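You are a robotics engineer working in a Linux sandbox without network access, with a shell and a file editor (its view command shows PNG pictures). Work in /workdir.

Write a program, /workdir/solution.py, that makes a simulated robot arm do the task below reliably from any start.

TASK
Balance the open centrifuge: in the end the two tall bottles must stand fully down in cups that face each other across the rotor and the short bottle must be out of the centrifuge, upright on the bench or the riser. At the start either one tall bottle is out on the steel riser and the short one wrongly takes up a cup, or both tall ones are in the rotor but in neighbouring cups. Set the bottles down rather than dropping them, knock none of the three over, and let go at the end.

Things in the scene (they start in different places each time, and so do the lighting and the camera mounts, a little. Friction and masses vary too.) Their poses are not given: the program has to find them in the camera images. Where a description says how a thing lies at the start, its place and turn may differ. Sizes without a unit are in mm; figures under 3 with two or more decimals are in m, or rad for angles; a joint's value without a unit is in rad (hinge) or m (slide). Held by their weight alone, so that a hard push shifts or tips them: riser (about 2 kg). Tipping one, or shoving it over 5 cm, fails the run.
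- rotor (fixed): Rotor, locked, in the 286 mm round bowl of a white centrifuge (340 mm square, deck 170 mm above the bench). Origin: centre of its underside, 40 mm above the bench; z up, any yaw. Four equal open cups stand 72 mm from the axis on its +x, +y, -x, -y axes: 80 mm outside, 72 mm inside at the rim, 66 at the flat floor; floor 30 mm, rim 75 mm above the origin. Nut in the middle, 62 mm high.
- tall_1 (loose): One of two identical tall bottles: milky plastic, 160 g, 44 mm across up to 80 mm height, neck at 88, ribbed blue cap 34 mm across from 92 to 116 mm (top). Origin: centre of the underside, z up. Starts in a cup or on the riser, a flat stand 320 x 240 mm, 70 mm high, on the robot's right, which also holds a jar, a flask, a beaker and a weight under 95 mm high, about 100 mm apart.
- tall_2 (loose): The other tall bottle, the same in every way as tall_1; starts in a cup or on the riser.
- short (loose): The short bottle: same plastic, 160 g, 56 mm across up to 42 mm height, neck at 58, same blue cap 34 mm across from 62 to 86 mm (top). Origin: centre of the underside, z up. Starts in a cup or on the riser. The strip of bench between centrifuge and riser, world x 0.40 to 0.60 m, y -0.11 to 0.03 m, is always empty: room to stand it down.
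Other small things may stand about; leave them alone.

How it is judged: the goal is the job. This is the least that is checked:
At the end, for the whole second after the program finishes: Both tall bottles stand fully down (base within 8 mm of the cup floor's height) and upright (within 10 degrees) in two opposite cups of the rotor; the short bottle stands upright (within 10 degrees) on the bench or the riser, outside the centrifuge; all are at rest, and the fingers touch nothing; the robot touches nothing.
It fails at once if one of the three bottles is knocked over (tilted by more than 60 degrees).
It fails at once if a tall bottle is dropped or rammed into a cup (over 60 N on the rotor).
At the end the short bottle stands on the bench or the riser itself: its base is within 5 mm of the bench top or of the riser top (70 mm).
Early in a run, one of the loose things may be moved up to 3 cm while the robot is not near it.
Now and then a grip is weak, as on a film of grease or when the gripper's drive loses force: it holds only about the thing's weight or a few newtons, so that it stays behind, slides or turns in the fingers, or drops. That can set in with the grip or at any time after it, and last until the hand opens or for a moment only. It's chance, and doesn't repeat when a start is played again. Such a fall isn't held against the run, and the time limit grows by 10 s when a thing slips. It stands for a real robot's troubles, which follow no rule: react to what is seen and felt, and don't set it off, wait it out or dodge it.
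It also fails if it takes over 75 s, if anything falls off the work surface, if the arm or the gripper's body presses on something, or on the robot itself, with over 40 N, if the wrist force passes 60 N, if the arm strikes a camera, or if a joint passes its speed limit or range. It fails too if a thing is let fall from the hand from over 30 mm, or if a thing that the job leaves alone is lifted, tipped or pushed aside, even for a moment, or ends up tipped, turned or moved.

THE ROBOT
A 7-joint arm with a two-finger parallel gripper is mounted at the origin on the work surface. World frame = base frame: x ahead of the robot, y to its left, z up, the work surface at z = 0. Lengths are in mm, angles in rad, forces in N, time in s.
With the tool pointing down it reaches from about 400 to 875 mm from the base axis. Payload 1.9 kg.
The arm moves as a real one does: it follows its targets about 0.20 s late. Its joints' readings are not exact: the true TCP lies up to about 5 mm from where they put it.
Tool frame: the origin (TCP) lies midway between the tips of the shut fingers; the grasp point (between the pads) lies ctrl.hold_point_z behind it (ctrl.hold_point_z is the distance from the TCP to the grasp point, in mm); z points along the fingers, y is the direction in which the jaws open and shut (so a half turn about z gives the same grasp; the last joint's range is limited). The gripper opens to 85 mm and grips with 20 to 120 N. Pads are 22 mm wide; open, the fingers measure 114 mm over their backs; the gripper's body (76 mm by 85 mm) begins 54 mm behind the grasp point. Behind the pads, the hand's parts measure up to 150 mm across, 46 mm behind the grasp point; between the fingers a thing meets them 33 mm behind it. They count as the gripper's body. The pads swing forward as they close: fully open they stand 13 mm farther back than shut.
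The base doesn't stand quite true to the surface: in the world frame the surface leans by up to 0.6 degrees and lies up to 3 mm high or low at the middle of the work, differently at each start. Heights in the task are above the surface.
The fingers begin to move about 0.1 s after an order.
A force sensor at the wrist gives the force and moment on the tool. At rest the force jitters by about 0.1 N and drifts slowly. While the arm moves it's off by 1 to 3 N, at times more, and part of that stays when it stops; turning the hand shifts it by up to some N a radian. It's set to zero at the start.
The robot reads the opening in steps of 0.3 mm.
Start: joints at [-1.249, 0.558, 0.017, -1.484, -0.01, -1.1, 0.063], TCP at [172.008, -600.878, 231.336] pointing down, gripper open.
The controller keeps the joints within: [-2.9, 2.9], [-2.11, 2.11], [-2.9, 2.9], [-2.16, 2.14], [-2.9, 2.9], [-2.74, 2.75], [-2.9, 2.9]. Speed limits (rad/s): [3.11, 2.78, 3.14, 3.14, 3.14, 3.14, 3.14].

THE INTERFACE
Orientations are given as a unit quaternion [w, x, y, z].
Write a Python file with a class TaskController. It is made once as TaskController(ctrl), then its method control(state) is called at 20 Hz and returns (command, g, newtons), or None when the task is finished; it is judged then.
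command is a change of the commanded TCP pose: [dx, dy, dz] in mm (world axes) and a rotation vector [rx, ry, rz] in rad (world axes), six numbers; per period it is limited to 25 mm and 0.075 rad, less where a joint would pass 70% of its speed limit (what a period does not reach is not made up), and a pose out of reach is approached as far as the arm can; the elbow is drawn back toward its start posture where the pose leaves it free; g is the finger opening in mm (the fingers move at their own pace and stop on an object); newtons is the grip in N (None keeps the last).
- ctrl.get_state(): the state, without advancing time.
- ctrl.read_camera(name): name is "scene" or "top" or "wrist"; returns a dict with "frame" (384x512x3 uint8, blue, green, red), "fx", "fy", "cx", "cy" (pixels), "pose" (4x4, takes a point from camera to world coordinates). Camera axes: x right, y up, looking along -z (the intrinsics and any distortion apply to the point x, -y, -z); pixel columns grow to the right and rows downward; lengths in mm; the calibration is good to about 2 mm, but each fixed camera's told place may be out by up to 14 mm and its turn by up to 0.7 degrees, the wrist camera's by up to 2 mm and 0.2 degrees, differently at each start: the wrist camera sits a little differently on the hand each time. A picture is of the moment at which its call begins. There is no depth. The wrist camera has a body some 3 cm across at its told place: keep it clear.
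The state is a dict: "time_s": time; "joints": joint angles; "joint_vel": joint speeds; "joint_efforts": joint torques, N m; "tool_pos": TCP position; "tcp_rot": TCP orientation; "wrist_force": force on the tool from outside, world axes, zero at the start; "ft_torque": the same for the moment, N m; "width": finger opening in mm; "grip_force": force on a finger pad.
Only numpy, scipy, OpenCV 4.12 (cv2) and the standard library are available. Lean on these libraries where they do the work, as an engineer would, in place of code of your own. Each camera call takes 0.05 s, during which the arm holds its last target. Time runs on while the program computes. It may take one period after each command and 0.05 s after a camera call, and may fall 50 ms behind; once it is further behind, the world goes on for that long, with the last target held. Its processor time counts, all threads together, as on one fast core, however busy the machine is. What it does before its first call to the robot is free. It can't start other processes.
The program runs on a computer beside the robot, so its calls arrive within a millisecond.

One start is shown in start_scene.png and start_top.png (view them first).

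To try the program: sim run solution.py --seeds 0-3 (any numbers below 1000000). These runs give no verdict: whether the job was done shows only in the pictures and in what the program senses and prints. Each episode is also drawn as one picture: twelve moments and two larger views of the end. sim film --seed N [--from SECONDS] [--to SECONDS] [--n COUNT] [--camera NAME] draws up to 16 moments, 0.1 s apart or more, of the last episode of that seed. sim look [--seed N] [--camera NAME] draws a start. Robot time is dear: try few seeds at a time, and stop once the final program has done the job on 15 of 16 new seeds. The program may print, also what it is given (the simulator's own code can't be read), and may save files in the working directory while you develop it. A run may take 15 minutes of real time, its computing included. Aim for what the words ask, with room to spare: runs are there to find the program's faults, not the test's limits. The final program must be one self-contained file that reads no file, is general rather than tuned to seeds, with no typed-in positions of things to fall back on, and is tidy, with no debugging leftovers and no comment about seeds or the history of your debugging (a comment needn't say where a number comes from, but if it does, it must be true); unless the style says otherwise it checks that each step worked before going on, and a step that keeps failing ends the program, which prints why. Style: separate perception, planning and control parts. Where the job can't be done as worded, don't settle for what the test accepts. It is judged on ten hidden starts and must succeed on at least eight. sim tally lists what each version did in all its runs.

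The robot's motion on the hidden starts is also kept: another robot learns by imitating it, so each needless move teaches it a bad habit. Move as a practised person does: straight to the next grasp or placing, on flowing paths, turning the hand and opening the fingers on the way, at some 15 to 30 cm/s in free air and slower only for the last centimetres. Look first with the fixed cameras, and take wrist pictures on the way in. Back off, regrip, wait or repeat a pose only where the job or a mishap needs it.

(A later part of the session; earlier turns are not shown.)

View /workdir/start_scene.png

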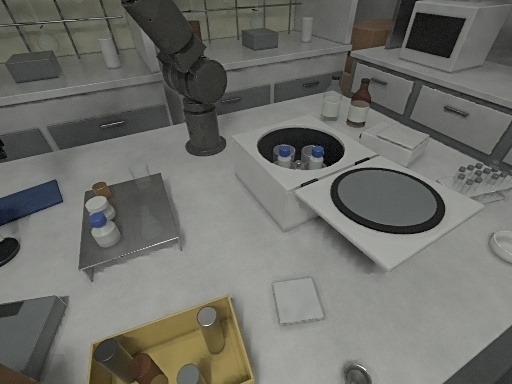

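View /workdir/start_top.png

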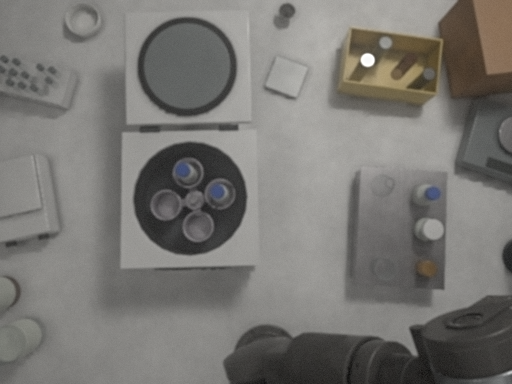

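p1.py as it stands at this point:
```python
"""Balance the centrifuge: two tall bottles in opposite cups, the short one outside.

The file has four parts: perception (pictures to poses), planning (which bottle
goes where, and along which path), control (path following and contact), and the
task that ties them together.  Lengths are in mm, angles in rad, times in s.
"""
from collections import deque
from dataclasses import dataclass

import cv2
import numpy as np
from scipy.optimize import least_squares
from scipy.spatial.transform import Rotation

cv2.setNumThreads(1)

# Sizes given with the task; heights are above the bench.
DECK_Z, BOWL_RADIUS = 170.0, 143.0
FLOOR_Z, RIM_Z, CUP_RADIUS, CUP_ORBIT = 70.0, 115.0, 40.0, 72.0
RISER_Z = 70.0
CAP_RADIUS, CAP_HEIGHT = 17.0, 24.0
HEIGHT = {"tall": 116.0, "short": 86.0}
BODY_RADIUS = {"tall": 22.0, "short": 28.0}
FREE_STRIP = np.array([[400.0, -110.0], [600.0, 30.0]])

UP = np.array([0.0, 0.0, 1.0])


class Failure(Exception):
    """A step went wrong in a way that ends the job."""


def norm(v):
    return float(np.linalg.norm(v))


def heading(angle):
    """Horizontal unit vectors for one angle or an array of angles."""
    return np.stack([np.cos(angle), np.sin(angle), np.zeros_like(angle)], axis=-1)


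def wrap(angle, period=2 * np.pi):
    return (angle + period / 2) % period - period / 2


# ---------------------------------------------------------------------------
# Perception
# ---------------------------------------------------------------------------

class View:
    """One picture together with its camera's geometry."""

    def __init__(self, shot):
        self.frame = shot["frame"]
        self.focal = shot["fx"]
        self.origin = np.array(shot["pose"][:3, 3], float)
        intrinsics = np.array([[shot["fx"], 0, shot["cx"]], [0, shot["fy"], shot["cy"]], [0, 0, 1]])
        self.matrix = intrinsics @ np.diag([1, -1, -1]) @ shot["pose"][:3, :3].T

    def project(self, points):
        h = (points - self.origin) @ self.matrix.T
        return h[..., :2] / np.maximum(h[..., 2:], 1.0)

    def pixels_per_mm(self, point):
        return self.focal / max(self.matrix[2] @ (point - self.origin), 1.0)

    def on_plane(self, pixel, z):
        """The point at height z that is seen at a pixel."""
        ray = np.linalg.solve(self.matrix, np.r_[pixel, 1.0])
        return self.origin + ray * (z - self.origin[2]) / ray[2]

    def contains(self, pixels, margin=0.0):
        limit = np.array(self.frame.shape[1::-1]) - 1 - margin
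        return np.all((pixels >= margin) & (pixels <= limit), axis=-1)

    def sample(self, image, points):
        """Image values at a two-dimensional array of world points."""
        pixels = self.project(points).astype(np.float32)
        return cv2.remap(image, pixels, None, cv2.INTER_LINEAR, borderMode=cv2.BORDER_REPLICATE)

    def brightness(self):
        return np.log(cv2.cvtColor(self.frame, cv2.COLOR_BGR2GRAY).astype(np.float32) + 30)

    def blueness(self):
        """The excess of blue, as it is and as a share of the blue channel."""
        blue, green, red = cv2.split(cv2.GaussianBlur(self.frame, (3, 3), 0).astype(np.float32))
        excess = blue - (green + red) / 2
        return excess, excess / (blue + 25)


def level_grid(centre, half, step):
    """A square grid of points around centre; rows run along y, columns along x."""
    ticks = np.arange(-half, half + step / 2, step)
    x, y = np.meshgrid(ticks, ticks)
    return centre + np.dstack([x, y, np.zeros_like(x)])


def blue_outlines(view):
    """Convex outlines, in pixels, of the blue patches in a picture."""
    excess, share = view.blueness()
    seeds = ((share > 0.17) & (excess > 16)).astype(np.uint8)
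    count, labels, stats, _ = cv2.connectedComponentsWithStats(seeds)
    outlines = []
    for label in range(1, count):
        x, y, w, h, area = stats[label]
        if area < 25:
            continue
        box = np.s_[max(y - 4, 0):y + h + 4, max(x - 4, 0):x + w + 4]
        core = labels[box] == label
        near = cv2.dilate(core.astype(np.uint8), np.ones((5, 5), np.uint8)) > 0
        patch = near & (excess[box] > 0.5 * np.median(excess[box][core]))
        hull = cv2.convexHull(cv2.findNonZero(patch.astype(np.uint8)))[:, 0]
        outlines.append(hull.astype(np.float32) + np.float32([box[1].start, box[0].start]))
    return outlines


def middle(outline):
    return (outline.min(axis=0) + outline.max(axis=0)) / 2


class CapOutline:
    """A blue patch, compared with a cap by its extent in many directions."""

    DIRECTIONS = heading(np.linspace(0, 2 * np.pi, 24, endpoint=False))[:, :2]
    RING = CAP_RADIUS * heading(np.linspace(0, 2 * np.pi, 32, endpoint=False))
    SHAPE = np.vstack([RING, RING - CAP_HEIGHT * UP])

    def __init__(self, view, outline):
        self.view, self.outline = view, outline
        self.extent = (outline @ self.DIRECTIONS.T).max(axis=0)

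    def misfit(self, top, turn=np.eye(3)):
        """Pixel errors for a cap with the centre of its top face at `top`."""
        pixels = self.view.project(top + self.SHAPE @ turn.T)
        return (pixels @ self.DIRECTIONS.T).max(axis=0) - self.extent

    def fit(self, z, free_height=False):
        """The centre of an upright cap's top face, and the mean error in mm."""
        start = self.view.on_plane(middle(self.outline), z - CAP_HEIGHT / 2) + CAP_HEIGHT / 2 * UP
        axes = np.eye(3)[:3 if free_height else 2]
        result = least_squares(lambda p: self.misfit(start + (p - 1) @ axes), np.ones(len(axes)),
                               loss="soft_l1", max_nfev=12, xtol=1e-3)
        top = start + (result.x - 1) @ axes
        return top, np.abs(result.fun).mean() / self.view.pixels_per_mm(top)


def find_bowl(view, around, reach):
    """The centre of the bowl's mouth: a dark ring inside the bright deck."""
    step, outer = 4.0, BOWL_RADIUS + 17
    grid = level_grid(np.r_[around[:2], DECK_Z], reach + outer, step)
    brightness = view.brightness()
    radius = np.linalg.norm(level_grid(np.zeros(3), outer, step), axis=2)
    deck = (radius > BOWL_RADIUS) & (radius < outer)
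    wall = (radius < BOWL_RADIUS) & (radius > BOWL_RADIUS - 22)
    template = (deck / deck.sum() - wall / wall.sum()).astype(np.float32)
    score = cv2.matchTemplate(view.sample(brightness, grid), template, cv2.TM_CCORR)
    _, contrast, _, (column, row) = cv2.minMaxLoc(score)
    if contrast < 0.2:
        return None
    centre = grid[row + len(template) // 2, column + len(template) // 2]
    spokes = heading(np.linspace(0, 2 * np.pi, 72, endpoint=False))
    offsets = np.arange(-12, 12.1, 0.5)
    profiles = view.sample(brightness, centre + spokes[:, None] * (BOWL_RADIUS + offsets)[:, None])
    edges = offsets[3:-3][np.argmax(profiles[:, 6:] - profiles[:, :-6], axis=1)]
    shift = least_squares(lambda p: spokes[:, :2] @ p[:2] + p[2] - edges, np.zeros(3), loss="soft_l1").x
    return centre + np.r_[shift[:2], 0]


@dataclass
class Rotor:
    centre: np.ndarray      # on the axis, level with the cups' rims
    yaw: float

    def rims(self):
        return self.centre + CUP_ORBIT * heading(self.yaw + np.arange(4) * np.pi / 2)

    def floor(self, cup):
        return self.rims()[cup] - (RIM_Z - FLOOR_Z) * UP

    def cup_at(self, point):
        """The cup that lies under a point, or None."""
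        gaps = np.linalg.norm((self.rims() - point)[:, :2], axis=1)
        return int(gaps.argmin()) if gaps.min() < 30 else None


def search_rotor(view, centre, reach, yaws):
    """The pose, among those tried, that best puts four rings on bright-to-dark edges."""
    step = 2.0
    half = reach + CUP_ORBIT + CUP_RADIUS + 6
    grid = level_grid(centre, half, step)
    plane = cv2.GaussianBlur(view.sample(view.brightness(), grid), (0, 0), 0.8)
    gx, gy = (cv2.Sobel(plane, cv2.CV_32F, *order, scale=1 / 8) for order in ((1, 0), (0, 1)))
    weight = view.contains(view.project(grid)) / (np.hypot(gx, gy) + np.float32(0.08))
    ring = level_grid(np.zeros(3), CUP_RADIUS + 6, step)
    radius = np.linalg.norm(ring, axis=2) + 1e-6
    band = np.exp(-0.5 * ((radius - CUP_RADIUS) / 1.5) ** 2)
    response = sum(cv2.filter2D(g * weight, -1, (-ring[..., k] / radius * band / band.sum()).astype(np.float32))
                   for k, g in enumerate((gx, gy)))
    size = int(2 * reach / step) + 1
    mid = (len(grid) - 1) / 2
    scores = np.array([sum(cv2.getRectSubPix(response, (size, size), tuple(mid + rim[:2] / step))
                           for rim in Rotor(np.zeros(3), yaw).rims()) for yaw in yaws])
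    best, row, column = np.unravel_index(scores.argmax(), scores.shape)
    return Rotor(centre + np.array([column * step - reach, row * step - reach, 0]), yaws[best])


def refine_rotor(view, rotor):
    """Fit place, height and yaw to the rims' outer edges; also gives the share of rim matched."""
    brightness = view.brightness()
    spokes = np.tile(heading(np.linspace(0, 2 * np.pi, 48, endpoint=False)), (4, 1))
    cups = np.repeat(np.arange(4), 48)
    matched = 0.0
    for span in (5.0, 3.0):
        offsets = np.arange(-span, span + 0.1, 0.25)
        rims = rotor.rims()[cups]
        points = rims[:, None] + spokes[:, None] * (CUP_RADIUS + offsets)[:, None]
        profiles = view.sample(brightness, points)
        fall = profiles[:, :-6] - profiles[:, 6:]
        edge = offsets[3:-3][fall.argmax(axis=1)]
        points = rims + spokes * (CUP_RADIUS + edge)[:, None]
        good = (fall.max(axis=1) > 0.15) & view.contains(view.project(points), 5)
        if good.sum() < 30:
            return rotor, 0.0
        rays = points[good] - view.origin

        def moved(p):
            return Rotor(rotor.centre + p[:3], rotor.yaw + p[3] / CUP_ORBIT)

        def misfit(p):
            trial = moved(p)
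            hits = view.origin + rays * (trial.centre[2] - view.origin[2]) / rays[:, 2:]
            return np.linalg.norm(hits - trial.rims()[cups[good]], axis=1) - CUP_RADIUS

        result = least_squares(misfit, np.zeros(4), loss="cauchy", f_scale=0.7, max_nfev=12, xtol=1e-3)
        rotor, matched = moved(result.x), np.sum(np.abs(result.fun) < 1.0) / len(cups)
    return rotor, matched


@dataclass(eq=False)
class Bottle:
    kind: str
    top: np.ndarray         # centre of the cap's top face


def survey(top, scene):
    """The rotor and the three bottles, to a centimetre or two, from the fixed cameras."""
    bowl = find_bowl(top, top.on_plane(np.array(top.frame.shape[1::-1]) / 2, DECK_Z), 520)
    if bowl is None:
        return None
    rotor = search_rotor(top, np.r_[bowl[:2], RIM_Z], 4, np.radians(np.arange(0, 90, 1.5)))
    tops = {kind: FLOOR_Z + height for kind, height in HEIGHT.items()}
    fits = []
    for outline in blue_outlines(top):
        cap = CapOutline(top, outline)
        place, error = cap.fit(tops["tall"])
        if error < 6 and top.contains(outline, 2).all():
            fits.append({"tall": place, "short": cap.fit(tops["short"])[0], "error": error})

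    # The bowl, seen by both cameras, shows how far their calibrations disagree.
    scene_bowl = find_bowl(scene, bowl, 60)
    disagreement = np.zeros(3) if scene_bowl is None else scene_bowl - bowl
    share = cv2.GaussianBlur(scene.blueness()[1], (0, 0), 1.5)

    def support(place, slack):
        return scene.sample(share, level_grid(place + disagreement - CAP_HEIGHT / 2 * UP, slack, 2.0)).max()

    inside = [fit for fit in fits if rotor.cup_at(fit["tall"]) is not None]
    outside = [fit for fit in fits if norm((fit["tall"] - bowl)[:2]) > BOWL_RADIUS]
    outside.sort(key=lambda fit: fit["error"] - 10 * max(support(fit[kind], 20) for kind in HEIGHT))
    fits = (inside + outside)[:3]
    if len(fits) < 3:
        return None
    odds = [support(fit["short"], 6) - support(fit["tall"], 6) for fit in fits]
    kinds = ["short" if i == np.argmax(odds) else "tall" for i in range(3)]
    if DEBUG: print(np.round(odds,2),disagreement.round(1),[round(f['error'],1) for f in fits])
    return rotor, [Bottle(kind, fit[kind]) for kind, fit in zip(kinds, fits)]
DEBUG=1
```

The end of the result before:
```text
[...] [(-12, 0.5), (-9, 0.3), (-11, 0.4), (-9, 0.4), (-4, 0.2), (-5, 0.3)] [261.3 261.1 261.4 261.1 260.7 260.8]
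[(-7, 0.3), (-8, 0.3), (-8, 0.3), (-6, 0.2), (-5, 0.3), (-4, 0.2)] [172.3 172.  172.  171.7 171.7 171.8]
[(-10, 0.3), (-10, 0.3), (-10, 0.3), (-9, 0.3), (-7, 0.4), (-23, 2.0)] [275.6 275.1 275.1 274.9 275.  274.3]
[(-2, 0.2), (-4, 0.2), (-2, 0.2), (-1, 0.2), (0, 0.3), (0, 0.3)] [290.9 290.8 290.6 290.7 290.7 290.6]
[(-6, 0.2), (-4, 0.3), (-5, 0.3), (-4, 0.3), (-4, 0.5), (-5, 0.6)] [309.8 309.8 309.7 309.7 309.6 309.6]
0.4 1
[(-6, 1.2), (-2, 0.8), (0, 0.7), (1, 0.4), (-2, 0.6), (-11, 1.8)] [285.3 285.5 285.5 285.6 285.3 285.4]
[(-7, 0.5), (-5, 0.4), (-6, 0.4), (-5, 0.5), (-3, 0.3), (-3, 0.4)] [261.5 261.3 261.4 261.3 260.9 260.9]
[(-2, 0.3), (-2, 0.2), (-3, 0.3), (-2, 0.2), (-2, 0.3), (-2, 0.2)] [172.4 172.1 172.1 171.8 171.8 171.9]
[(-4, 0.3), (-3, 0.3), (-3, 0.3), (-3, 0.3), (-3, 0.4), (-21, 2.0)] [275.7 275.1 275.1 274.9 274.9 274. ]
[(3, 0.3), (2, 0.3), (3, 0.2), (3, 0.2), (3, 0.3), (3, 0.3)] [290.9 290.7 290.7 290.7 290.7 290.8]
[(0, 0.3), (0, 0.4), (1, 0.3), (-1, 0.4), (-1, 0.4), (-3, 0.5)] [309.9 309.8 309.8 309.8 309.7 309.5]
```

```bash
cd /workdir; python3 - <<'E'
s=open('p1.py').read()
s=s.replace("""        patch = near & (excess[box] > 0.5 * np.median(excess[box][core]))
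""","""        peak = cv2.dilate(excess[box], np.ones((7, 7), np.uint8))
        patch = near & (excess[box] > np.maximum(14, 0.4 * peak))
""").replace(".max(axis=0)\n\n    def misfit",".max(axis=0) + 0.4\n\n    def misfit")
s=s.replace("    if DEBUG: print(np.round(odds,2),disagreement.round(1),[round(f['error'],1) for f in fits])\n","").replace("DEBUG=1\n","")
s=s.replace("find_bowl(scene, bowl, 60)","find_bowl(scene, bowl, 88)")
s=s.replace('''@dataclass(eq=False)
class Bottle:
    kind: str
    top: np.ndarray         # centre of the cap's top face
''','''class Bottle:
    """An upright bottle, located by the centre of its cap's top face."""

    def __init__(self, kind, top):
        self.kind = kind
        self.expect_at(top)

    def expect_at(self, top):
        self.top = np.array(top, float)
        self.expected_z = self.top[2]
        self.rays, self.heights = [], []

    def sight(self, view, caps, reach):
        """Add a wrist picture's line of sight to the cap, if the whole cap shows in it."""
        if not caps:
            return False
        centre = self.top - CAP_HEIGHT / 2 * UP
        gaps = [norm(view.on_plane(middle(cap.outline), centre[2]) - centre) for cap in caps]
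        if min(gaps) > reach:
            return False
        cap = caps[int(np.argmin(gaps))]
        top, error = cap.fit(self.top[2], free_height=True)
        if error > 0.9 or abs(top[2] - self.expected_z) > 45:
            return False
        self.heights.append(top[2])
        self.rays.append((top, (top - view.origin) / norm(top - view.origin)))
        matrix, vector = 0.03 * np.outer(UP, UP), 0.03 * self.expected_z * UP
        for point, direction in self.rays[-12:]:
            across = np.eye(3) - 0.998 * np.outer(direction, direction)
            matrix, vector = matrix + across, vector + across @ point
        self.top = np.linalg.solve(matrix, vector)
        return True
''')
open('p1.py','w').write(s)
E
cat > p2.py <<'E'


def whole_caps(view):
    return [CapOutline(view, outline) for outline in blue_outlines(view) if view.contains(outline, 2).all()]


# ---------------------------------------------------------------------------
# Planning
# ---------------------------------------------------------------------------

CRUISE_SPEED, ACCELERATION, TURN_RATE = 245.0, 600.0, 0.7
INNER_REACH = 450.0
TRAVEL_Z = 250.0            # of the empty hand's finger tips
CARRY_Z = 207.0             # of a carried bottle's base: above the deck and the other caps
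HOP_Z = RIM_Z + 32          # the same, between neighbouring cups
GRASP_DEPTH = 23.0          # of the finger tips below the cap's top
CAMERA_ARM = 82.0           # of the wrist camera from the tool's axis


def pointing_down(yaw):
    """The tool's orientation with its x axis, the camera's side, along `yaw`."""
    return Rotation.from_euler("z", yaw) * Rotation.from_euler("x", np.pi)


def yaw_of(rotation):
    x, y, _ = rotation.apply([1, 0, 0])
    return np.arctan2(y, x)


def next_move(rotor, bottles, hand):
    """The next bottle to move and its cup (None: the bench), or None when all is in order."""
    cups = {bottle: rotor.cup_at(bottle.top) for bottle in bottles}
    short = next(bottle for bottle in bottles if bottle.kind == "short")
    if cups[short] is not None:
        return short, None
    talls = [bottle for bottle in bottles if bottle.kind == "tall"]
    moves = [(mover, (cups[stayer] + 2) % 4) for mover, stayer in (talls, talls[::-1]) if cups[stayer] is not None]
    if any(cups[mover] == cup for mover, cup in moves):
        return None
    return min(moves, key=lambda move: norm(move[0].top - hand))


def choose_yaw(place, neighbours, rotor, present):
    """The hand's yaw nearest the present one that keeps the fingers clear at a place."""
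    azimuth = np.arctan2(place[1], place[0])
    yaws = azimuth + np.radians(np.arange(-135, 136, 5))      # within the last joint's range
    jaws = heading(yaws + np.pi / 2)
    cost = np.abs(yaws - present)
    for knuckle in (place + 55 * jaws, place - 55 * jaws):
        for other in neighbours:
            cost += 0.08 * np.maximum(0, 70 - np.linalg.norm((knuckle - other)[:, :2], axis=1))
        if rotor.cup_at(place) is not None and place[2] < DECK_Z:
            cost += 0.03 * np.maximum(0, np.linalg.norm((knuckle - rotor.centre)[:, :2], axis=1) - 120)
    return yaws[cost.argmin()]


def bench_spot(start, others):
    """A spot on the free strip, on the way from `start` to the other bottles, and the hand's yaw there."""
    yaw = -np.pi / 2        # the jaws open along the strip
    y = FREE_STRIP[:, 1].mean()
    spots = np.array([[x, y, 0] for x in np.arange(INNER_REACH + 10, FREE_STRIP[1, 0] - 35, 10)])
    cost = np.linalg.norm((spots - start)[:, :2], axis=1)
    for other in others:
        cost += 0.5 * np.linalg.norm((spots - other)[:, :2], axis=1)
        cost += 5 * np.maximum(0, 75 - np.linalg.norm((spots + CAMERA_ARM * heading(yaw) - other)[:, :2], axis=1))
    return spots[cost.argmin()], yaw


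class Path:
    """A polyline with rounded corners, sampled by length, with a speed limit along it.

    `corners` are (point, rounding) pairs.  The hand turns between the first and
    last few centimetres, and the last `creep` mm are taken at `end_speed`.
    """

    def __init__(self, start, corners, end, turns, end_speed=30.0, creep=0.0):
        points = [start] + [point for point, _ in corners] + [end]
        pieces = [start[None]]
        u = np.linspace(0, 1, 30)[:, None]
        for i, (corner, rounding) in enumerate(corners, 1):
            legs = []
            for j in (i - 1, i + 1):
                leg = points[j] - corner
                share = 1.0 if j in (0, len(points) - 1) else rounding / (rounding + corners[j - 1][1])
                legs.append(corner + leg * min(share, rounding / max(norm(leg), 1e-6)))
            pieces.append((1 - u) ** 2 * legs[0] + 2 * u * (1 - u) * corner + u ** 2 * legs[1])
        line = np.vstack(pieces + [end[None]])
        lengths = np.r_[0, np.cumsum(np.linalg.norm(np.diff(line, axis=0), axis=1) + 1e-9)]
        self.length = lengths[-1]
        self.s = np.linspace(0, self.length, int(self.length / 2) + 3)
        self.points = np.column_stack([np.interp(self.s, lengths, line[:, k]) for k in range(3)])

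        self.first, self.turn = turns[0], (turns[1] * turns[0].inv()).as_rotvec()
        margin = min(35.0, self.length / 4)
        phase = np.clip((self.s - margin) / (self.length - 2 * margin), 0, 1)
        self.turned = phase ** 2 * (3 - 2 * phase)

        step = self.s[1]
        bend = np.linalg.norm(np.gradient(np.gradient(self.points, step, axis=0), step, axis=0), axis=1)
        limit = np.minimum(CRUISE_SPEED, np.sqrt(ACCELERATION / (bend + 1e-9)))
        limit = np.minimum(limit, TURN_RATE / (norm(self.turn) * np.gradient(self.turned, step) + 1e-9))
        limit[self.s >= self.length - creep] = end_speed
        for i in range(len(limit) - 2, -1, -1):
            limit[i] = min(limit[i], np.sqrt(limit[i + 1] ** 2 + 2 * 0.7 * ACCELERATION * step))
        self.limit = limit

    def speed_limit(self, s):
        return np.interp(s, self.s, self.limit)

    def pose(self, s):
        position = np.array([np.interp(s, self.s, self.points[:, k]) for k in range(3)])
        return position, Rotation.from_rotvec(self.turn * np.interp(s, self.s, self.turned)) * self.first


def arch(start, end, z, roundings):
    """Corners of a path up to height z, across, and down, bowed away from the robot's base."""
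    rise, fall = np.r_[start[:2], max(z, start[2])], np.r_[end[:2], z]
    corners = [(rise, roundings[0])] if z - start[2] > 25 else []
    across = (fall - rise) * [1, 1, 0]
    share = -(rise @ across) / max(across @ across, 1.0)
    nearest = rise + share * across
    radius = norm(nearest[:2])
    if 0.15 < share < 0.85 and radius < INNER_REACH:
        corners.append((np.r_[nearest[:2] * (1.5 * INNER_REACH / radius - 0.5), z], 350.0))
    return corners + [(fall, roundings[1])]


# ---------------------------------------------------------------------------
# Control
# ---------------------------------------------------------------------------

PERIOD = 0.05
OPEN_WIDTH, GRIP_FORCE = 58.0, 45.0


class Arm:
    """Turns a reference pose into commands, and trims away the arm's tracking error."""

    DELAY, LAG, LEAD = 0.09, 0.15, 0.08

    def __init__(self, state):
        self.position = np.array(state["tool_pos"], float)
        self.rotation = Rotation.from_quat(np.roll(state["tcp_rot"], -1))
        self.velocity, self.trim = np.zeros(3), np.zeros(3)
        self.sent_position, self.sent_rotation = self.position.copy(), self.rotation
        self.expected = self.position.copy()
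        self.history = deque([(state["time_s"] - 1, self.position.copy())], maxlen=12)
        self.width, self.grip = state["width"], GRIP_FORCE
        self.trimming = True
        self.time = state["time_s"] - PERIOD
        self.sense(state)

    def sense(self, state):
        self.dt = min(state["time_s"] - self.time, 2.4 * PERIOD)
        self.state, self.time = state, state["time_s"]
        self.tcp = np.array(state["tool_pos"], float)
        self.force = np.array(state["wrist_force"], float)
        for moment in self.time - self.DELAY - self.dt * np.array([0.9, 0.7, 0.5, 0.3, 0.1]):
            target = next((p for t, p in reversed(self.history) if t <= moment), self.history[0][1])
            self.expected += (target - self.expected) * (1 - np.exp(-0.2 * self.dt / self.LAG))
        if self.trimming:
            slow = np.abs(self.position - self.expected) < 10
            self.trim -= 1.5 * self.dt * np.clip(self.tcp - self.expected, -8, 8) * slow

    def command(self):
        step = self.position + self.LEAD * self.velocity + self.trim - self.sent_position
        step *= min(1.0, 24.9 / max(norm(step), 1e-9))
        turn = (self.rotation * self.sent_rotation.inv()).as_rotvec()
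        turn *= min(1.0, 0.074 / max(norm(turn), 1e-9))
        self.sent_position = self.sent_position + step
        self.sent_rotation = Rotation.from_rotvec(turn) * self.sent_rotation
        self.history.append((self.time, self.sent_position - self.trim))
        return np.r_[step, turn], self.width, self.grip

    def halt(self):
        """Take the reference back to where the arm is."""
        self.position, self.velocity = self.tcp.copy(), np.zeros(3)

    def wait(self, seconds):
        self.velocity = np.zeros(3)
        end = self.time + seconds
        while self.time < end - 1e-3:
            yield


class Motion:
    """Progress along a path whose end may be shifted while it is followed."""

    def __init__(self, arm, path):
        self.arm, self.path = arm, path
        self.s, self.speed = 0.0, 0.0
        self.shift = np.zeros(3)

    @property
    def remaining(self):
        return self.path.length - self.s

    def advance(self, end=None, stop_short=0.0):
        """Move the reference on by one period, toward `end`, stopping `stop_short` before it."""
        arm, path = self.arm, self.path
        for _ in range(5):
            dt = arm.dt / 5
            braking = np.sqrt(2 * ACCELERATION * max(self.remaining - stop_short, 0))
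            self.speed = min(self.speed + ACCELERATION * dt, path.speed_limit(self.s), braking)
            self.s = min(self.s + self.speed * dt, path.length)
        if end is not None:
            change = (end - path.points[-1] - self.shift) * min(1.0, arm.dt / 0.15)
            self.shift += change * min(1.0, 100 * arm.dt / max(norm(change), 1e-9))
        position, arm.rotation = path.pose(self.s)
        tangent = path.pose(self.s + 0.5)[0] - path.pose(self.s - 0.5)[0]
        arm.velocity = self.speed * tangent if self.remaining > 0 else np.zeros(3)
        arm.position = position + self.shift * min(1.0, 2 * self.s / path.length)


# ---------------------------------------------------------------------------
# Task
# ---------------------------------------------------------------------------

class TaskController:
    def __init__(self, ctrl):
        self.ctrl = ctrl
        self.arm = None
        self.rotor, self.bottles = None, []
        self.rotor_match = 0.0
        self.steps = self.run()

    def control(self, state):
        if self.arm is None:
            self.arm = Arm(state)
        else:
            self.arm.sense(state)
        try:
            next(self.steps)
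        except StopIteration:
            return None
        except Failure as failure:
            print(f"Stopped at {state['time_s']:.1f} s: {failure}")
            return None
        return self.arm.command()

    def view(self, camera):
        return View(self.ctrl.read_camera(camera))

    def others(self, bottle):
        return [other.top for other in self.bottles if other is not bottle]

    def run(self):
        for _ in range(3):
            found = survey(self.view("top"), self.view("scene"))
            yield
            if found:
                break
        else:
            raise Failure("the fixed cameras do not show the rotor and three bottles")
        self.rotor, self.bottles = found
        while move := next_move(self.rotor, self.bottles, self.arm.position):
            bottle, cup = move
            LOG('move',bottle.kind,bottle.top,cup)
            yield from self.pick(bottle, cup)
            yield from self.place(bottle, cup)
        yield from self.retreat()

    def look(self, target):
        """Update the rotor and the bottles from a wrist picture."""
        view = self.view("wrist")
        if view.contains(view.project(self.rotor.rims())).sum() >= 3:
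            rotor = self.rotor
            if not self.rotor_match:
                rotor = search_rotor(view, rotor.centre, 36, rotor.yaw + np.radians(np.arange(-6, 7, 2)))
            rotor, match = refine_rotor(view, rotor)
            if match > max(0.4, self.rotor_match - 0.1):
                self.rotor, self.rotor_match = rotor, max(match, self.rotor_match)
        caps = whole_caps(view)
        for bottle in self.bottles:
            bottle.sight(view, caps, 70 if self.rotor.cup_at(bottle.top) is None else 45)

    def pick(self, bottle, cup):
        arm = self.arm
        bottle.expect_at(bottle.top)
        grasp = bottle.top - GRASP_DEPTH * UP
        yaw = choose_yaw(grasp, self.others(bottle), self.rotor, yaw_of(arm.rotation))
        corners = arch(arm.position, grasp, TRAVEL_Z, (55, 70))
        motion = Motion(arm, Path(arm.position, corners, grasp, (arm.rotation, pointing_down(yaw)), 40, 4))
        arm.width, arm.grip = OPEN_WIDTH, GRIP_FORCE
        while motion.remaining > 0:
            if 12 < motion.remaining < 330:
                self.look(bottle)
            grasp = bottle.top - GRASP_DEPTH * UP
            lined_up = len(bottle.rays) >= 2 and norm((arm.tcp - grasp)[:2]) < 9
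            motion.advance(grasp, 0 if lined_up else GRASP_DEPTH + 6)
            yield
        deadline = arm.time + 0.8
        while norm(arm.tcp - grasp) > 6 and arm.time < deadline:
            motion.advance(grasp)
            yield
        LOG('close',arm.tcp-grasp,bottle.top,np.round(bottle.heights),self.rotor,self.rotor_match)
        arm.width = 0.0
        deadline = arm.time + 1.0
        while arm.time < deadline and not (arm.state["grip_force"] > 10 and arm.state["width"] < 38):
            yield
        yield
        LOG('gripped',arm.tcp-grasp,arm.state['width'],arm.force)

    def place(self, bottle, cup):
        arm = self.arm
        hang = bottle.top - HEIGHT[bottle.kind] * UP - arm.tcp
        hang[:2] = 0
        level = self.rotor.centre[2] - RIM_Z
        if cup is None:
            base, yaw = bench_spot(arm.position, self.others(bottle))
            base[2] = level
        else:
            base = self.rotor.floor(cup)
            yaw = choose_yaw(base - hang, self.others(bottle), self.rotor, yaw_of(arm.rotation))
        hop = cup is not None and self.rotor.cup_at(bottle.top) is not None
        end = base - hang - 12 * UP
        corners = arch(arm.position, end, (HOP_Z if hop else CARRY_Z) + level - hang[2], (30, 30) if hop else (45, 55))
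        motion = Motion(arm, Path(arm.position, corners, end, (arm.rotation, pointing_down(yaw)), 18, 20))
        forces = deque(maxlen=4)
        while motion.remaining > 0:
            if motion.remaining > 20:
                self.view("wrist")
            if motion.remaining < 25 and arm.force[2] - np.median(forces) > 3:
                break
            forces.append(arm.force[2])
            arm.trimming = motion.remaining > 20
            motion.advance()
            yield
        LOG('touch',arm.tcp+hang-base,arm.force,motion.remaining)
        arm.halt()
        arm.width = OPEN_WIDTH
        while arm.state["width"] < 42:
            yield
        arm.trimming = True
        bottle.expect_at(base + HEIGHT[bottle.kind] * UP)
        self.last = bottle

    def retreat(self):
        arm = self.arm
        motion = Motion(arm, Path(arm.position, [], arm.position + 75 * UP, (arm.rotation, arm.rotation)))
        while motion.remaining > 0:
            self.look(None)
            motion.advance()
            yield
        yield from arm.wait(0.15)
        LOG('end',[(b.kind,self.rotor.cup_at(b.top),b.top-self.rotor.floor(self.rotor.cup_at(b.top) or 0),len(b.rays)) for b in self.bottles])
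E
cat > wrap.py <<'E'

import pickle as _pk,time as _tm
np.set_printoptions(precision=1,suppress=True,linewidth=220)
_EV=[];_T=[0]
def LOG(*a):
    print('%.2f'%_T[0],*a);_EV.append((_T[0],a))
class _Ctrl:
    def __init__(s,c): s.c=c;s.shots=[];s.hold_point_z=c.hold_point_z
    def get_state(s): return s.c.get_state()
    def read_camera(s,n):
        r=s.c.read_camera(n);s.shots.append((_T[0],n,r));return r
_TC=TaskController
class TaskController:
    def __init__(s,c): s.c=_Ctrl(c);s.t=_TC(s.c);s.log=[];s.cpu=0
    def control(s,st):
        _T[0]=st['time_s'];t=_tm.process_time()
        try: r=s.t.control(st)
        except Exception:
            import traceback;traceback.print_exc();print(traceback.format_exc());r=None
        if st['time_s']>0: s.cpu=max(s.cpu,_tm.process_time()-t)
        s.log.append((st,s.t.arm.position.copy(),s.t.arm.trim.copy(),r))
        if r is None or (len(s.log)%400==0):
            n=getattr(s,'n',None) or _tm.time_ns();s.n=n
            if r is None: print('cpu max %.3f'%s.cpu,'file',n)
            _pk.dump((s.log,s.c.shots,_EV),open('/workdir/data/r_%d.pkl'%n,'wb'))
        return r
E
cat p1.py p2.py wrap.py > dev.py; sim run dev.py --seeds 0-1
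```

```text
seed 0: ran (9.95 s)
  peaks (forces smoothed over 0.04 s; joint_speed as a share of its limit): {'wrist_N': 32.06, 'joint_speed': 0.23}
  printed:
    0.15 move tall [563.6 261.4 186. ] 2
    4.90 close [ 2.  -0.9  1.4] [550.4 256.6 187.3] [186. 187. 187. 187. 187. 187. 187.] Rotor(centre=array([620. , 235.2, 117.5]), yaw=np.float64(1.3185528040776369)) 0.796875
    5.25 gripped [ 0.6 -3.1 -2.8] 32.779999999999994 [ 1.5 -0.8  5.7]
    7.50 touch [-1.   0.3 -1.7] [-3.9  2.4 29.3] 9.753842573606562
    8.65 end [('tall', 0, array([ 18. ,   8.9, 113.5]), 0), ('tall', 2, array([ -1.2,   2.9, 115.3]), 8), ('short', None, array([ -69.7, -664.2,   83.5]), 0)]
    cpu max 0.017 file 1799219158918400146
seed 1: stopped at 18.55 s: the program stopped with an error, or used up its computing time (18.55 s)
  peaks (forces smoothed over 0.04 s; joint_speed as a share of its limit): {'wrist_N': 39.68, 'joint_speed': 0.19}
  printed:
    Traceback (most recent call last):
      File "/workdir/dev.py", line 675, in control
        _pk.dump((s.log,s.c.shots,_EV),open('/workdir/data/r_%d.pkl'%n,'wb'))
        ~~~~~~~~^^^^^^^^^^^^^^^^^^^^^^^^^^^^^^^^^^^^^^^^^^^^^^^^^^^^^^^^^^^^^
    OSError: [Errno 27] File too large
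    0.15 move short [499.  271.6 156. ] None
    5.30 close [ 0.2 -3.6  2. ] [509.6 252.3 155.1] [151. 152. 153. 154. 154. 154. 154. 154. 153. 154. 155. 155. 155. 155.] Rotor(centre=array([478.8, 187.8, 112.6]), yaw=np.float64(1.100863979044499)) 0.890625
    5.65 gripped [-2.6 -2.7 -2.4] 32.779999999999994 [ 3.8  1.9 10.8]
    9.90 touch [ -4.7   2.9 -15.2] [-0.3 -0.  -0.1] 0.0
    10.30 move tall [ 650.9 -172.   186. ] 1
    13.10 close [ 1.8 -3.9 -1.5] [ 661.3 -192.7  184.7] [184. 184. 184. 182. 182. 182. 182.] Rotor(centre=array([478.8, 187.8, 112.6]), yaw=np.float64(1.100863979044499)) 0.890625
    13.45 gripped [-0.6 -1.8 -3.4] 32.779999999999994 [-0.1 -0.3 -0.9]
    17.40 touch [ 0.7 -3.2  1. ] [-0.2 -0.2  1.7] 13.286470690688475
    18.55 end [('tall', 3, array([  0.8,   2.1, 117.2]), 7), ('short', None, array([  48.6, -292. ,   16. ]), 0), ('tall', 1, array([  2.7,   0.5, 116.5]), 8)]
    cpu max 0.022 file 1799219181548639302
seed 0 drawn, picture: /workdir/pics/film_21_0.png
seed 1 drawn, picture: /workdir/pics/film_21_1.png
2 run
```

```bash
cd /workdir; ls -la data/r_*; cat > show.py <<'E'
import pickle,sys,glob,numpy as np
from scipy.spatial.transform import Rotation as R
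sys.path.insert(0,'.')
np.set_printoptions(precision=1,suppress=True,linewidth=220,floatmode='fixed')
class U(pickle.Unpickler):
    def find_class(s,m,n):
        try: return super().find_class(m,n)
        except Exception: return type(n,(),{})
def load(k): return U(open(glob.glob('data/r_*%s.pkl'%k)[0],'rb')).load()
if __name__=='__main__':
  log,shots,ev=load(sys.argv[1])
  for st,ref,trim,r in log:
    if float(sys.argv[2])<=st['time_s']<=float(sys.argv[3]):
        z=R.from_quat(np.roll(st['tcp_rot'],-1)).apply([0,0,1])
        print('%.2f'%st['time_s'],ref,'e',st['tool_pos']-ref,'tr',trim,'F',st['wrist_force'],'w %.1f g %.1f'%(st['width'],st['grip_force']),'tilt',np.degrees(z[:2]))
E
python3 show.py 400146 3.3 9
```

View /workdir/pics/film_21_1.png

```text
-rw-r--r-- 1 agent agent 26062932 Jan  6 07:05 data/r_1799219158918400146.pkl
-rw-r--r-- 1 agent agent 67108864 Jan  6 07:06 data/r_1799219181548639302.pkl
3.30 [506.8  70.6 249.8] e [-18.6 -46.2  -0.7] tr [ 1.0  0.3 -2.4] F [ 0.4  0.2 -0.4] w 58.1 g 0.0 tilt [0.2 0.2]
3.40 [514.2  94.0 249.9] e [-20.3 -53.8  -0.3] tr [ 1.8  0.3 -2.4] F [-0.5 -0.6  0.6] w 58.1 g 0.0 tilt [0.2 0.1]
3.50 [521.4 117.4 250.0] e [-20.1 -57.2   0.3] tr [ 2.7  0.3 -2.4] F [ 0.9  0.6 -0.8] w 58.1 g 0.0 tilt [0.2 0.1]
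3.60 [528.4 140.9 250.0] e [-19.1 -58.4   0.4] tr [ 3.4  0.3 -2.5] F [-0.4  0.5 -1.2] w 58.1 g 0.0 tilt [0.2 0.1]
3.70 [535.3 164.4 250.0] e [-18.0 -58.9   0.5] tr [ 4.0  0.3 -2.6] F [ 0.3 -0.2  0.4] w 58.1 g 0.0 tilt [0.2 0.1]
3.80 [542.2 187.9 250.0] e [-17.0 -59.2   0.5] tr [ 4.5  0.3 -2.7] F [ 0.9 -0.1  0.8] w 58.1 g 0.0 tilt [0.2 0.1]
3.90 [549.0 211.2 248.7] e [-16.0 -59.2   1.8] tr [ 4.8  0.3 -2.8] F [ 0.6 -0.1 -1.0] w 58.1 g 0.0 tilt [0.2 0.1]
4.00 [546.0 228.2 242.7] e [ -5.5 -52.7   7.8] tr [ 5.0  0.3 -2.9] F [-0.6  1.1 -0.1] w 58.1 g 0.0 tilt [0.1 0.1]
4.10 [547.2 241.1 232.7] e [  1.0 -42.4  16.9] tr [ 5.0  0.3 -3.4] F [ 0.8 -0.2  0.4] w 58.1 g 0.0 tilt [0.2 0.1]
4.20 [549.0 250.3 218.6] e [  3.2 -31.0  25.9] tr [ 4.4  0.3 -4.1] F [1.6 0.1 0.9] w 58.1 g 0.0 tilt [0.1 0.1]
4.30 [550.0 254.8 204.1] e [  1.3 -21.4  31.5] tr [ 4.1  0.3 -4.1] F [0.4 0.0 0.3] w 58.1 g 0.0 tilt [-0.1 -0.0]
4.40 [550.3 256.1 195.3] e [  3.4 -10.6  28.1] tr [ 3.6  0.6 -4.1] F [-0.6  0.9  0.1] w 58.1 g 0.0 tilt [0.1 0.0]
4.50 [550.5 256.7 185.2] e [ 6.6 -1.5 24.1] tr [ 2.6  0.1 -4.8] F [ 0.4  0.5 -1.0] w 58.1 g 0.0 tilt [0.3 0.2]
4.60 [550.5 256.7 174.4] e [ 6.1  3.0 22.5] tr [ 1.7 -0.7 -4.8] F [ 0.7  0.7 -0.7] w 58.1 g 0.0 tilt [0.1 0.2]
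4.70 [550.4 256.6 168.0] e [ 4.7  3.8 18.8] tr [ 1.0 -1.4 -4.8] F [ 0.0 -0.3  0.3] w 58.1 g 0.0 tilt [0.1 0.2]
4.75 [550.4 256.6 166.0] e [ 4.2  2.7 15.3] tr [ 0.6 -1.7 -4.8] F [-0.2 -0.8  0.6] w 58.1 g 0.0 tilt [0.1 0.2]
4.80 [550.4 256.6 164.4] e [ 3.6  1.6 11.1] tr [ 0.4 -1.8 -4.7] F [-0.1 -0.3 -0.6] w 58.1 g 0.0 tilt [0.1 0.1]
4.85 [550.4 256.6 164.3] e [2.8 0.2 5.8] tr [ 0.2 -1.9 -4.5] F [ 0.4 -0.7 -0.8] w 58.1 g 0.0 tilt [ 0.1 -0.0]
4.90 [550.4 256.6 164.3] e [ 2.0 -0.9  1.4] tr [ 0.0 -1.8 -4.2] F [ 0.5 -0.4 -0.4] w 58.1 g 0.0 tilt [-0.0 -0.1]
4.95 [550.4 256.6 164.3] e [ 1.5 -1.9 -1.5] tr [-0.1 -1.7 -3.8] F [ 0.3  0.1 -0.8] w 58.1 g 0.0 tilt [-0.0 -0.2]
5.00 [550.4 256.6 164.3] e [ 1.2 -2.5 -2.8] tr [-0.2 -1.5 -3.4] F [ 0.2 -0.2 -0.5] w 58.1 g 0.0 tilt [-0.0 -0.3]
5.05 [550.4 256.6 164.3] e [ 1.3 -3.0 -3.0] tr [-0.3 -1.3 -3.0] F [ 0.1 -0.1 -0.2] w 52.1 g 0.0 tilt [ 0.0 -0.3]
5.10 [550.4 256.6 164.3] e [ 1.4 -3.2 -3.0] tr [-0.4 -1.1 -2.7] F [-0.0 -0.0 -0.5] w 44.7 g 0.0 tilt [ 0.1 -0.4]
5.15 [550.4 256.6 164.3] e [ 1.4 -3.4 -2.8] tr [-0.5 -0.8 -2.4] F [-0.8 -0.3  1.8] w 37.2 g 1.2 tilt [ 0.1 -0.4]
5.20 [550.4 256.6 164.3] e [ 0.9 -3.1 -2.8] tr [-0.6 -0.6 -2.2] F [ 0.3 -0.7  5.3] w 32.8 g 44.5 tilt [ 0.1 -0.3]
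5.25 [550.4 256.6 165.2] e [ 0.6 -3.1 -3.7] tr [-0.6 -0.3 -1.9] F [ 1.5 -0.8  5.7] w 32.8 g 44.4 tilt [ 0.1 -0.3]
5.35 [550.4 256.6 171.8] e [  0.0  -2.9 -10.2] tr [-0.6  0.1 -1.4] F [ 1.5 -0.4  4.7] w 32.8 g 44.3 tilt [ 0.1 -0.3]
5.45 [550.4 256.6 184.4] e [ -0.6  -2.3 -22.8] tr [-0.5  0.4 -0.5] F [ 1.5 -0.8  6.1] w 32.8 g 44.4 tilt [ 0.0 -0.3]
5.55 [550.4 256.6 202.7] e [ -4.2  -3.2 -40.2] tr [0.1 0.9 0.7] F [-0.8 -0.1 -2.5] w 32.8 g 44.8 tilt [-0.5 -0.5]
5.65 [550.9 255.8 219.6] e [ -5.4  -2.1 -46.9] tr [0.8 1.4 0.7] F [-0.7 -0.1 -2.3] w 32.8 g 44.8 tilt [-0.7 -0.5]
5.75 [553.6 251.0 231.0] e [ -5.6   3.7 -38.9] tr [1.2 1.6 0.7] F [ 0.4 -0.7 -1.3] w 32.8 g 44.8 tilt [-0.4 -0.4]
5.85 [558.3 242.7 237.5] e [ -8.8  12.5 -25.4] tr [1.6 1.4 0.7] F [ 0.4 -0.4 -1.5] w 32.8 g 44.8 tilt [-0.2 -0.3]
5.95 [565.6 229.8 239.7] e [-14.3  24.6 -13.1] tr [2.2 0.5 1.0] F [ 0.9  0.4 -0.9] w 32.8 g 44.8 tilt [-0.0 -0.3]
6.05 [575.9 211.7 239.7] e [-19.8  36.7  -4.3] tr [ 2.8 -0.7  0.8] F [ 0.1  0.3 -1.3] w 32.8 g 44.8 tilt [-0.0 -0.2]
6.15 [585.8 194.1 239.7] e [-22.3  42.9   0.1] tr [ 3.4 -0.7  0.4] F [-0.2  0.4 -1.3] w 32.8 g 44.8 tilt [ 0.0 -0.1]
6.25 [593.6 180.5 237.9] e [-20.0  40.6   5.3] tr [ 3.8 -0.7 -0.4] F [-0.6 -0.6 -1.5] w 32.8 g 44.8 tilt [0.2 0.0]
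6.35 [598.6 171.5 231.6] e [-14.3  31.8  12.9] tr [ 4.0 -0.7 -1.3] F [-0.1 -0.5 -1.1] w 32.8 g 44.8 tilt [0.3 0.1]
6.45 [601.4 166.7 221.0] e [-7.6 19.9 21.7] tr [ 3.8 -0.7 -2.4] F [ 0.7 -0.2 -2.0] w 32.8 g 44.9 tilt [0.3 0.0]
6.55 [602.0 165.5 205.0] e [-2.9  8.6 31.5] tr [ 3.5 -0.6 -3.6] F [-1.4 -1.8 -2.5] w 32.8 g 44.9 tilt [-0.0 -0.1]
6.65 [602.0 165.5 189.6] e [ 4.5  3.2 37.8] tr [ 2.4 -0.5 -3.6] F [ 1.3 -0.8 -2.2] w 32.8 g 44.9 tilt [0.3 0.0]
6.75 [602.0 165.5 178.5] e [ 8.4  1.8 34.8] tr [ 1.2 -0.4 -3.6] F [ 0.8 -0.2 -1.7] w 32.8 g 44.9 tilt [0.6 0.1]
6.85 [602.0 165.5 171.9] e [ 7.7  0.2 24.0] tr [ 0.0 -0.3 -3.6] F [ 1.3 -0.2 -1.9] w 32.8 g 44.9 tilt [0.4 0.1]
6.95 [602.0 165.5 169.5] e [ 6.3 -1.8 12.3] tr [-1.0  0.1 -3.8] F [ 0.0  0.0 -2.2] w 32.8 g 44.9 tilt [ 0.2 -0.0]
7.05 [602.0 165.5 167.7] e [ 3.8 -3.2  4.8] tr [-1.6  0.6 -3.5] F [ 0.1 -0.5 -2.3] w 32.8 g 44.9 tilt [ 0.0 -0.0]
7.10 [602.0 165.5 166.8] e [ 2.8 -3.1  3.0] tr [-1.6  0.6 -3.5] F [ 0.3  0.2 -2.1] w 32.8 g 44.9 tilt [ 0.0 -0.0]
7.15 [602.0 165.5 165.9] e [ 1.9 -2.7  2.2] tr [-1.6  0.6 -3.5] F [ 0.4  0.3 -1.7] w 32.8 g 44.9 tilt [ 0.0 -0.1]
7.20 [602.0 165.5 165.0] e [ 1.1 -1.9  2.0] tr [-1.6  0.6 -3.5] F [ 0.1  0.3 -2.1] w 32.8 g 44.9 tilt [ 0.1 -0.0]
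7.25 [602.0 165.5 164.1] e [ 0.4 -1.1  1.9] tr [-1.6  0.6 -3.5] F [ 0.1  0.3 -2.6] w 32.8 g 44.9 tilt [ 0.1 -0.0]
7.30 [602.0 165.5 163.2] e [-0.1 -0.5  1.8] tr [-1.6  0.6 -3.5] F [ 0.2 -0.0 -2.2] w 32.8 g 44.9 tilt [ 0.1 -0.0]
7.35 [602.0 165.5 162.3] e [-0.5 -0.1  1.5] tr [-1.6  0.6 -3.5] F [ 0.5 -0.0 -1.8] w 32.8 g 44.9 tilt [ 0.1 -0.0]
7.40 [602.0 165.5 161.4] e [-0.8  0.1  1.3] tr [-1.6  0.6 -3.5] F [ 0.2  0.1 -1.7] w 32.8 g 44.9 tilt [ 0.1 -0.1]
7.45 [602.0 165.5 160.5] e [-1.0  0.2  1.0] tr [-1.6  0.6 -3.5] F [ 0.2  0.2 -2.2] w 32.8 g 44.9 tilt [ 0.0 -0.1]
7.50 [601.0 165.8 161.0] e [0.0 0.0 0.0] tr [-1.6  0.6 -3.5] F [-3.9  2.4 29.3] w 32.8 g 47.8 tilt [ 0.0 -0.1]
7.55 [601.0 165.8 161.0] e [-0.0  0.1 -0.0] tr [-1.6  0.6 -3.5] F [-5.4  2.2 33.5] w 32.8 g 48.3 tilt [ 0.1 -0.1]
7.60 [601.0 165.8 161.0] e [ 0.1  0.2 -0.0] tr [-1.6  0.6 -3.5] F [-6.1  1.5 31.8] w 32.8 g 48.2 tilt [ 0.1 -0.1]
7.65 [601.0 165.8 161.0] e [ 0.3  0.5 -0.9] tr [-1.6  0.6 -3.5] F [ 0.4 -0.1 -0.3] w 38.7 g 0.0 tilt [ 0.2 -0.0]
7.70 [601.0 165.8 161.9] e [-0.3  0.4 -2.7] tr [-1.6  0.6 -3.5] F [ 0.1  0.1 -0.8] w 45.9 g 0.0 tilt [ 0.1 -0.1]
7.80 [601.0 165.8 168.5] e [ -1.1   0.2 -10.0] tr [-1.4  0.5 -3.0] F [ 0.5  0.4 -0.1] w 57.8 g 0.0 tilt [ 0.0 -0.1]
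7.90 [601.0 165.8 181.1] e [ -1.3   0.3 -22.6] tr [-1.1  0.5 -2.2] F [ 0.4  0.3 -0.1] w 58.1 g 0.0 tilt [ 0.0 -0.1]
8.00 [601.0 165.8 199.2] e [ -3.7  -0.5 -40.3] tr [-0.6  0.6 -1.0] F [-0.2 -0.1 -0.5] w 58.1 g 0.0 tilt [-0.4 -0.2]
8.10 [601.0 165.8 215.3] e [ -7.1  -1.7 -48.4] tr [ 0.5  0.8 -1.0] F [-0.4 -0.0 -0.6] w 58.1 g 0.0 tilt [-0.9 -0.4]
8.20 [601.0 165.8 227.1] e [ -4.6  -1.2 -41.0] tr [ 1.2  1.0 -1.0] F [-0.8  0.6  0.5] w 58.1 g 0.0 tilt [-0.6 -0.4]
8.30 [601.0 165.8 234.5] e [ -2.9  -1.1 -28.7] tr [ 1.6  1.2 -1.0] F [ 0.8 -0.4  0.8] w 58.1 g 0.0 tilt [-0.3 -0.3]
8.40 [601.0 165.8 236.0] e [ -1.9  -1.1 -15.8] tr [ 1.9  1.3 -0.3] F [-0.0 -0.3  1.2] w 58.1 g 0.0 tilt [-0.2 -0.3]
8.50 [601.0 165.8 236.0] e [-0.5 -0.7 -6.0] tr [ 2.0  1.4 -0.0] F [ 0.4 -0.2  0.4] w 58.1 g 0.0 tilt [-0.1 -0.3]
8.55 [601.0 165.8 236.0] e [ 0.1  0.2 -2.9] tr [ 2.0  1.4 -0.1] F [ 0.4 -0.2  0.3] w 58.1 g 0.0 tilt [-0.1 -0.3]
8.60 [601.0 165.8 236.0] e [ 0.5  1.3 -1.3] tr [ 2.0  1.3 -0.2] F [ 0.4 -0.2  0.0] w 58.1 g 0.0 tilt [-0.0 -0.2]
8.65 [601.0 165.8 236.0] e [ 0.7  1.8 -0.7] tr [ 1.9  1.2 -0.2] F [ 0.2 -0.4 -0.4] w 58.1 g 0.0 tilt [-0.1 -0.2]
```

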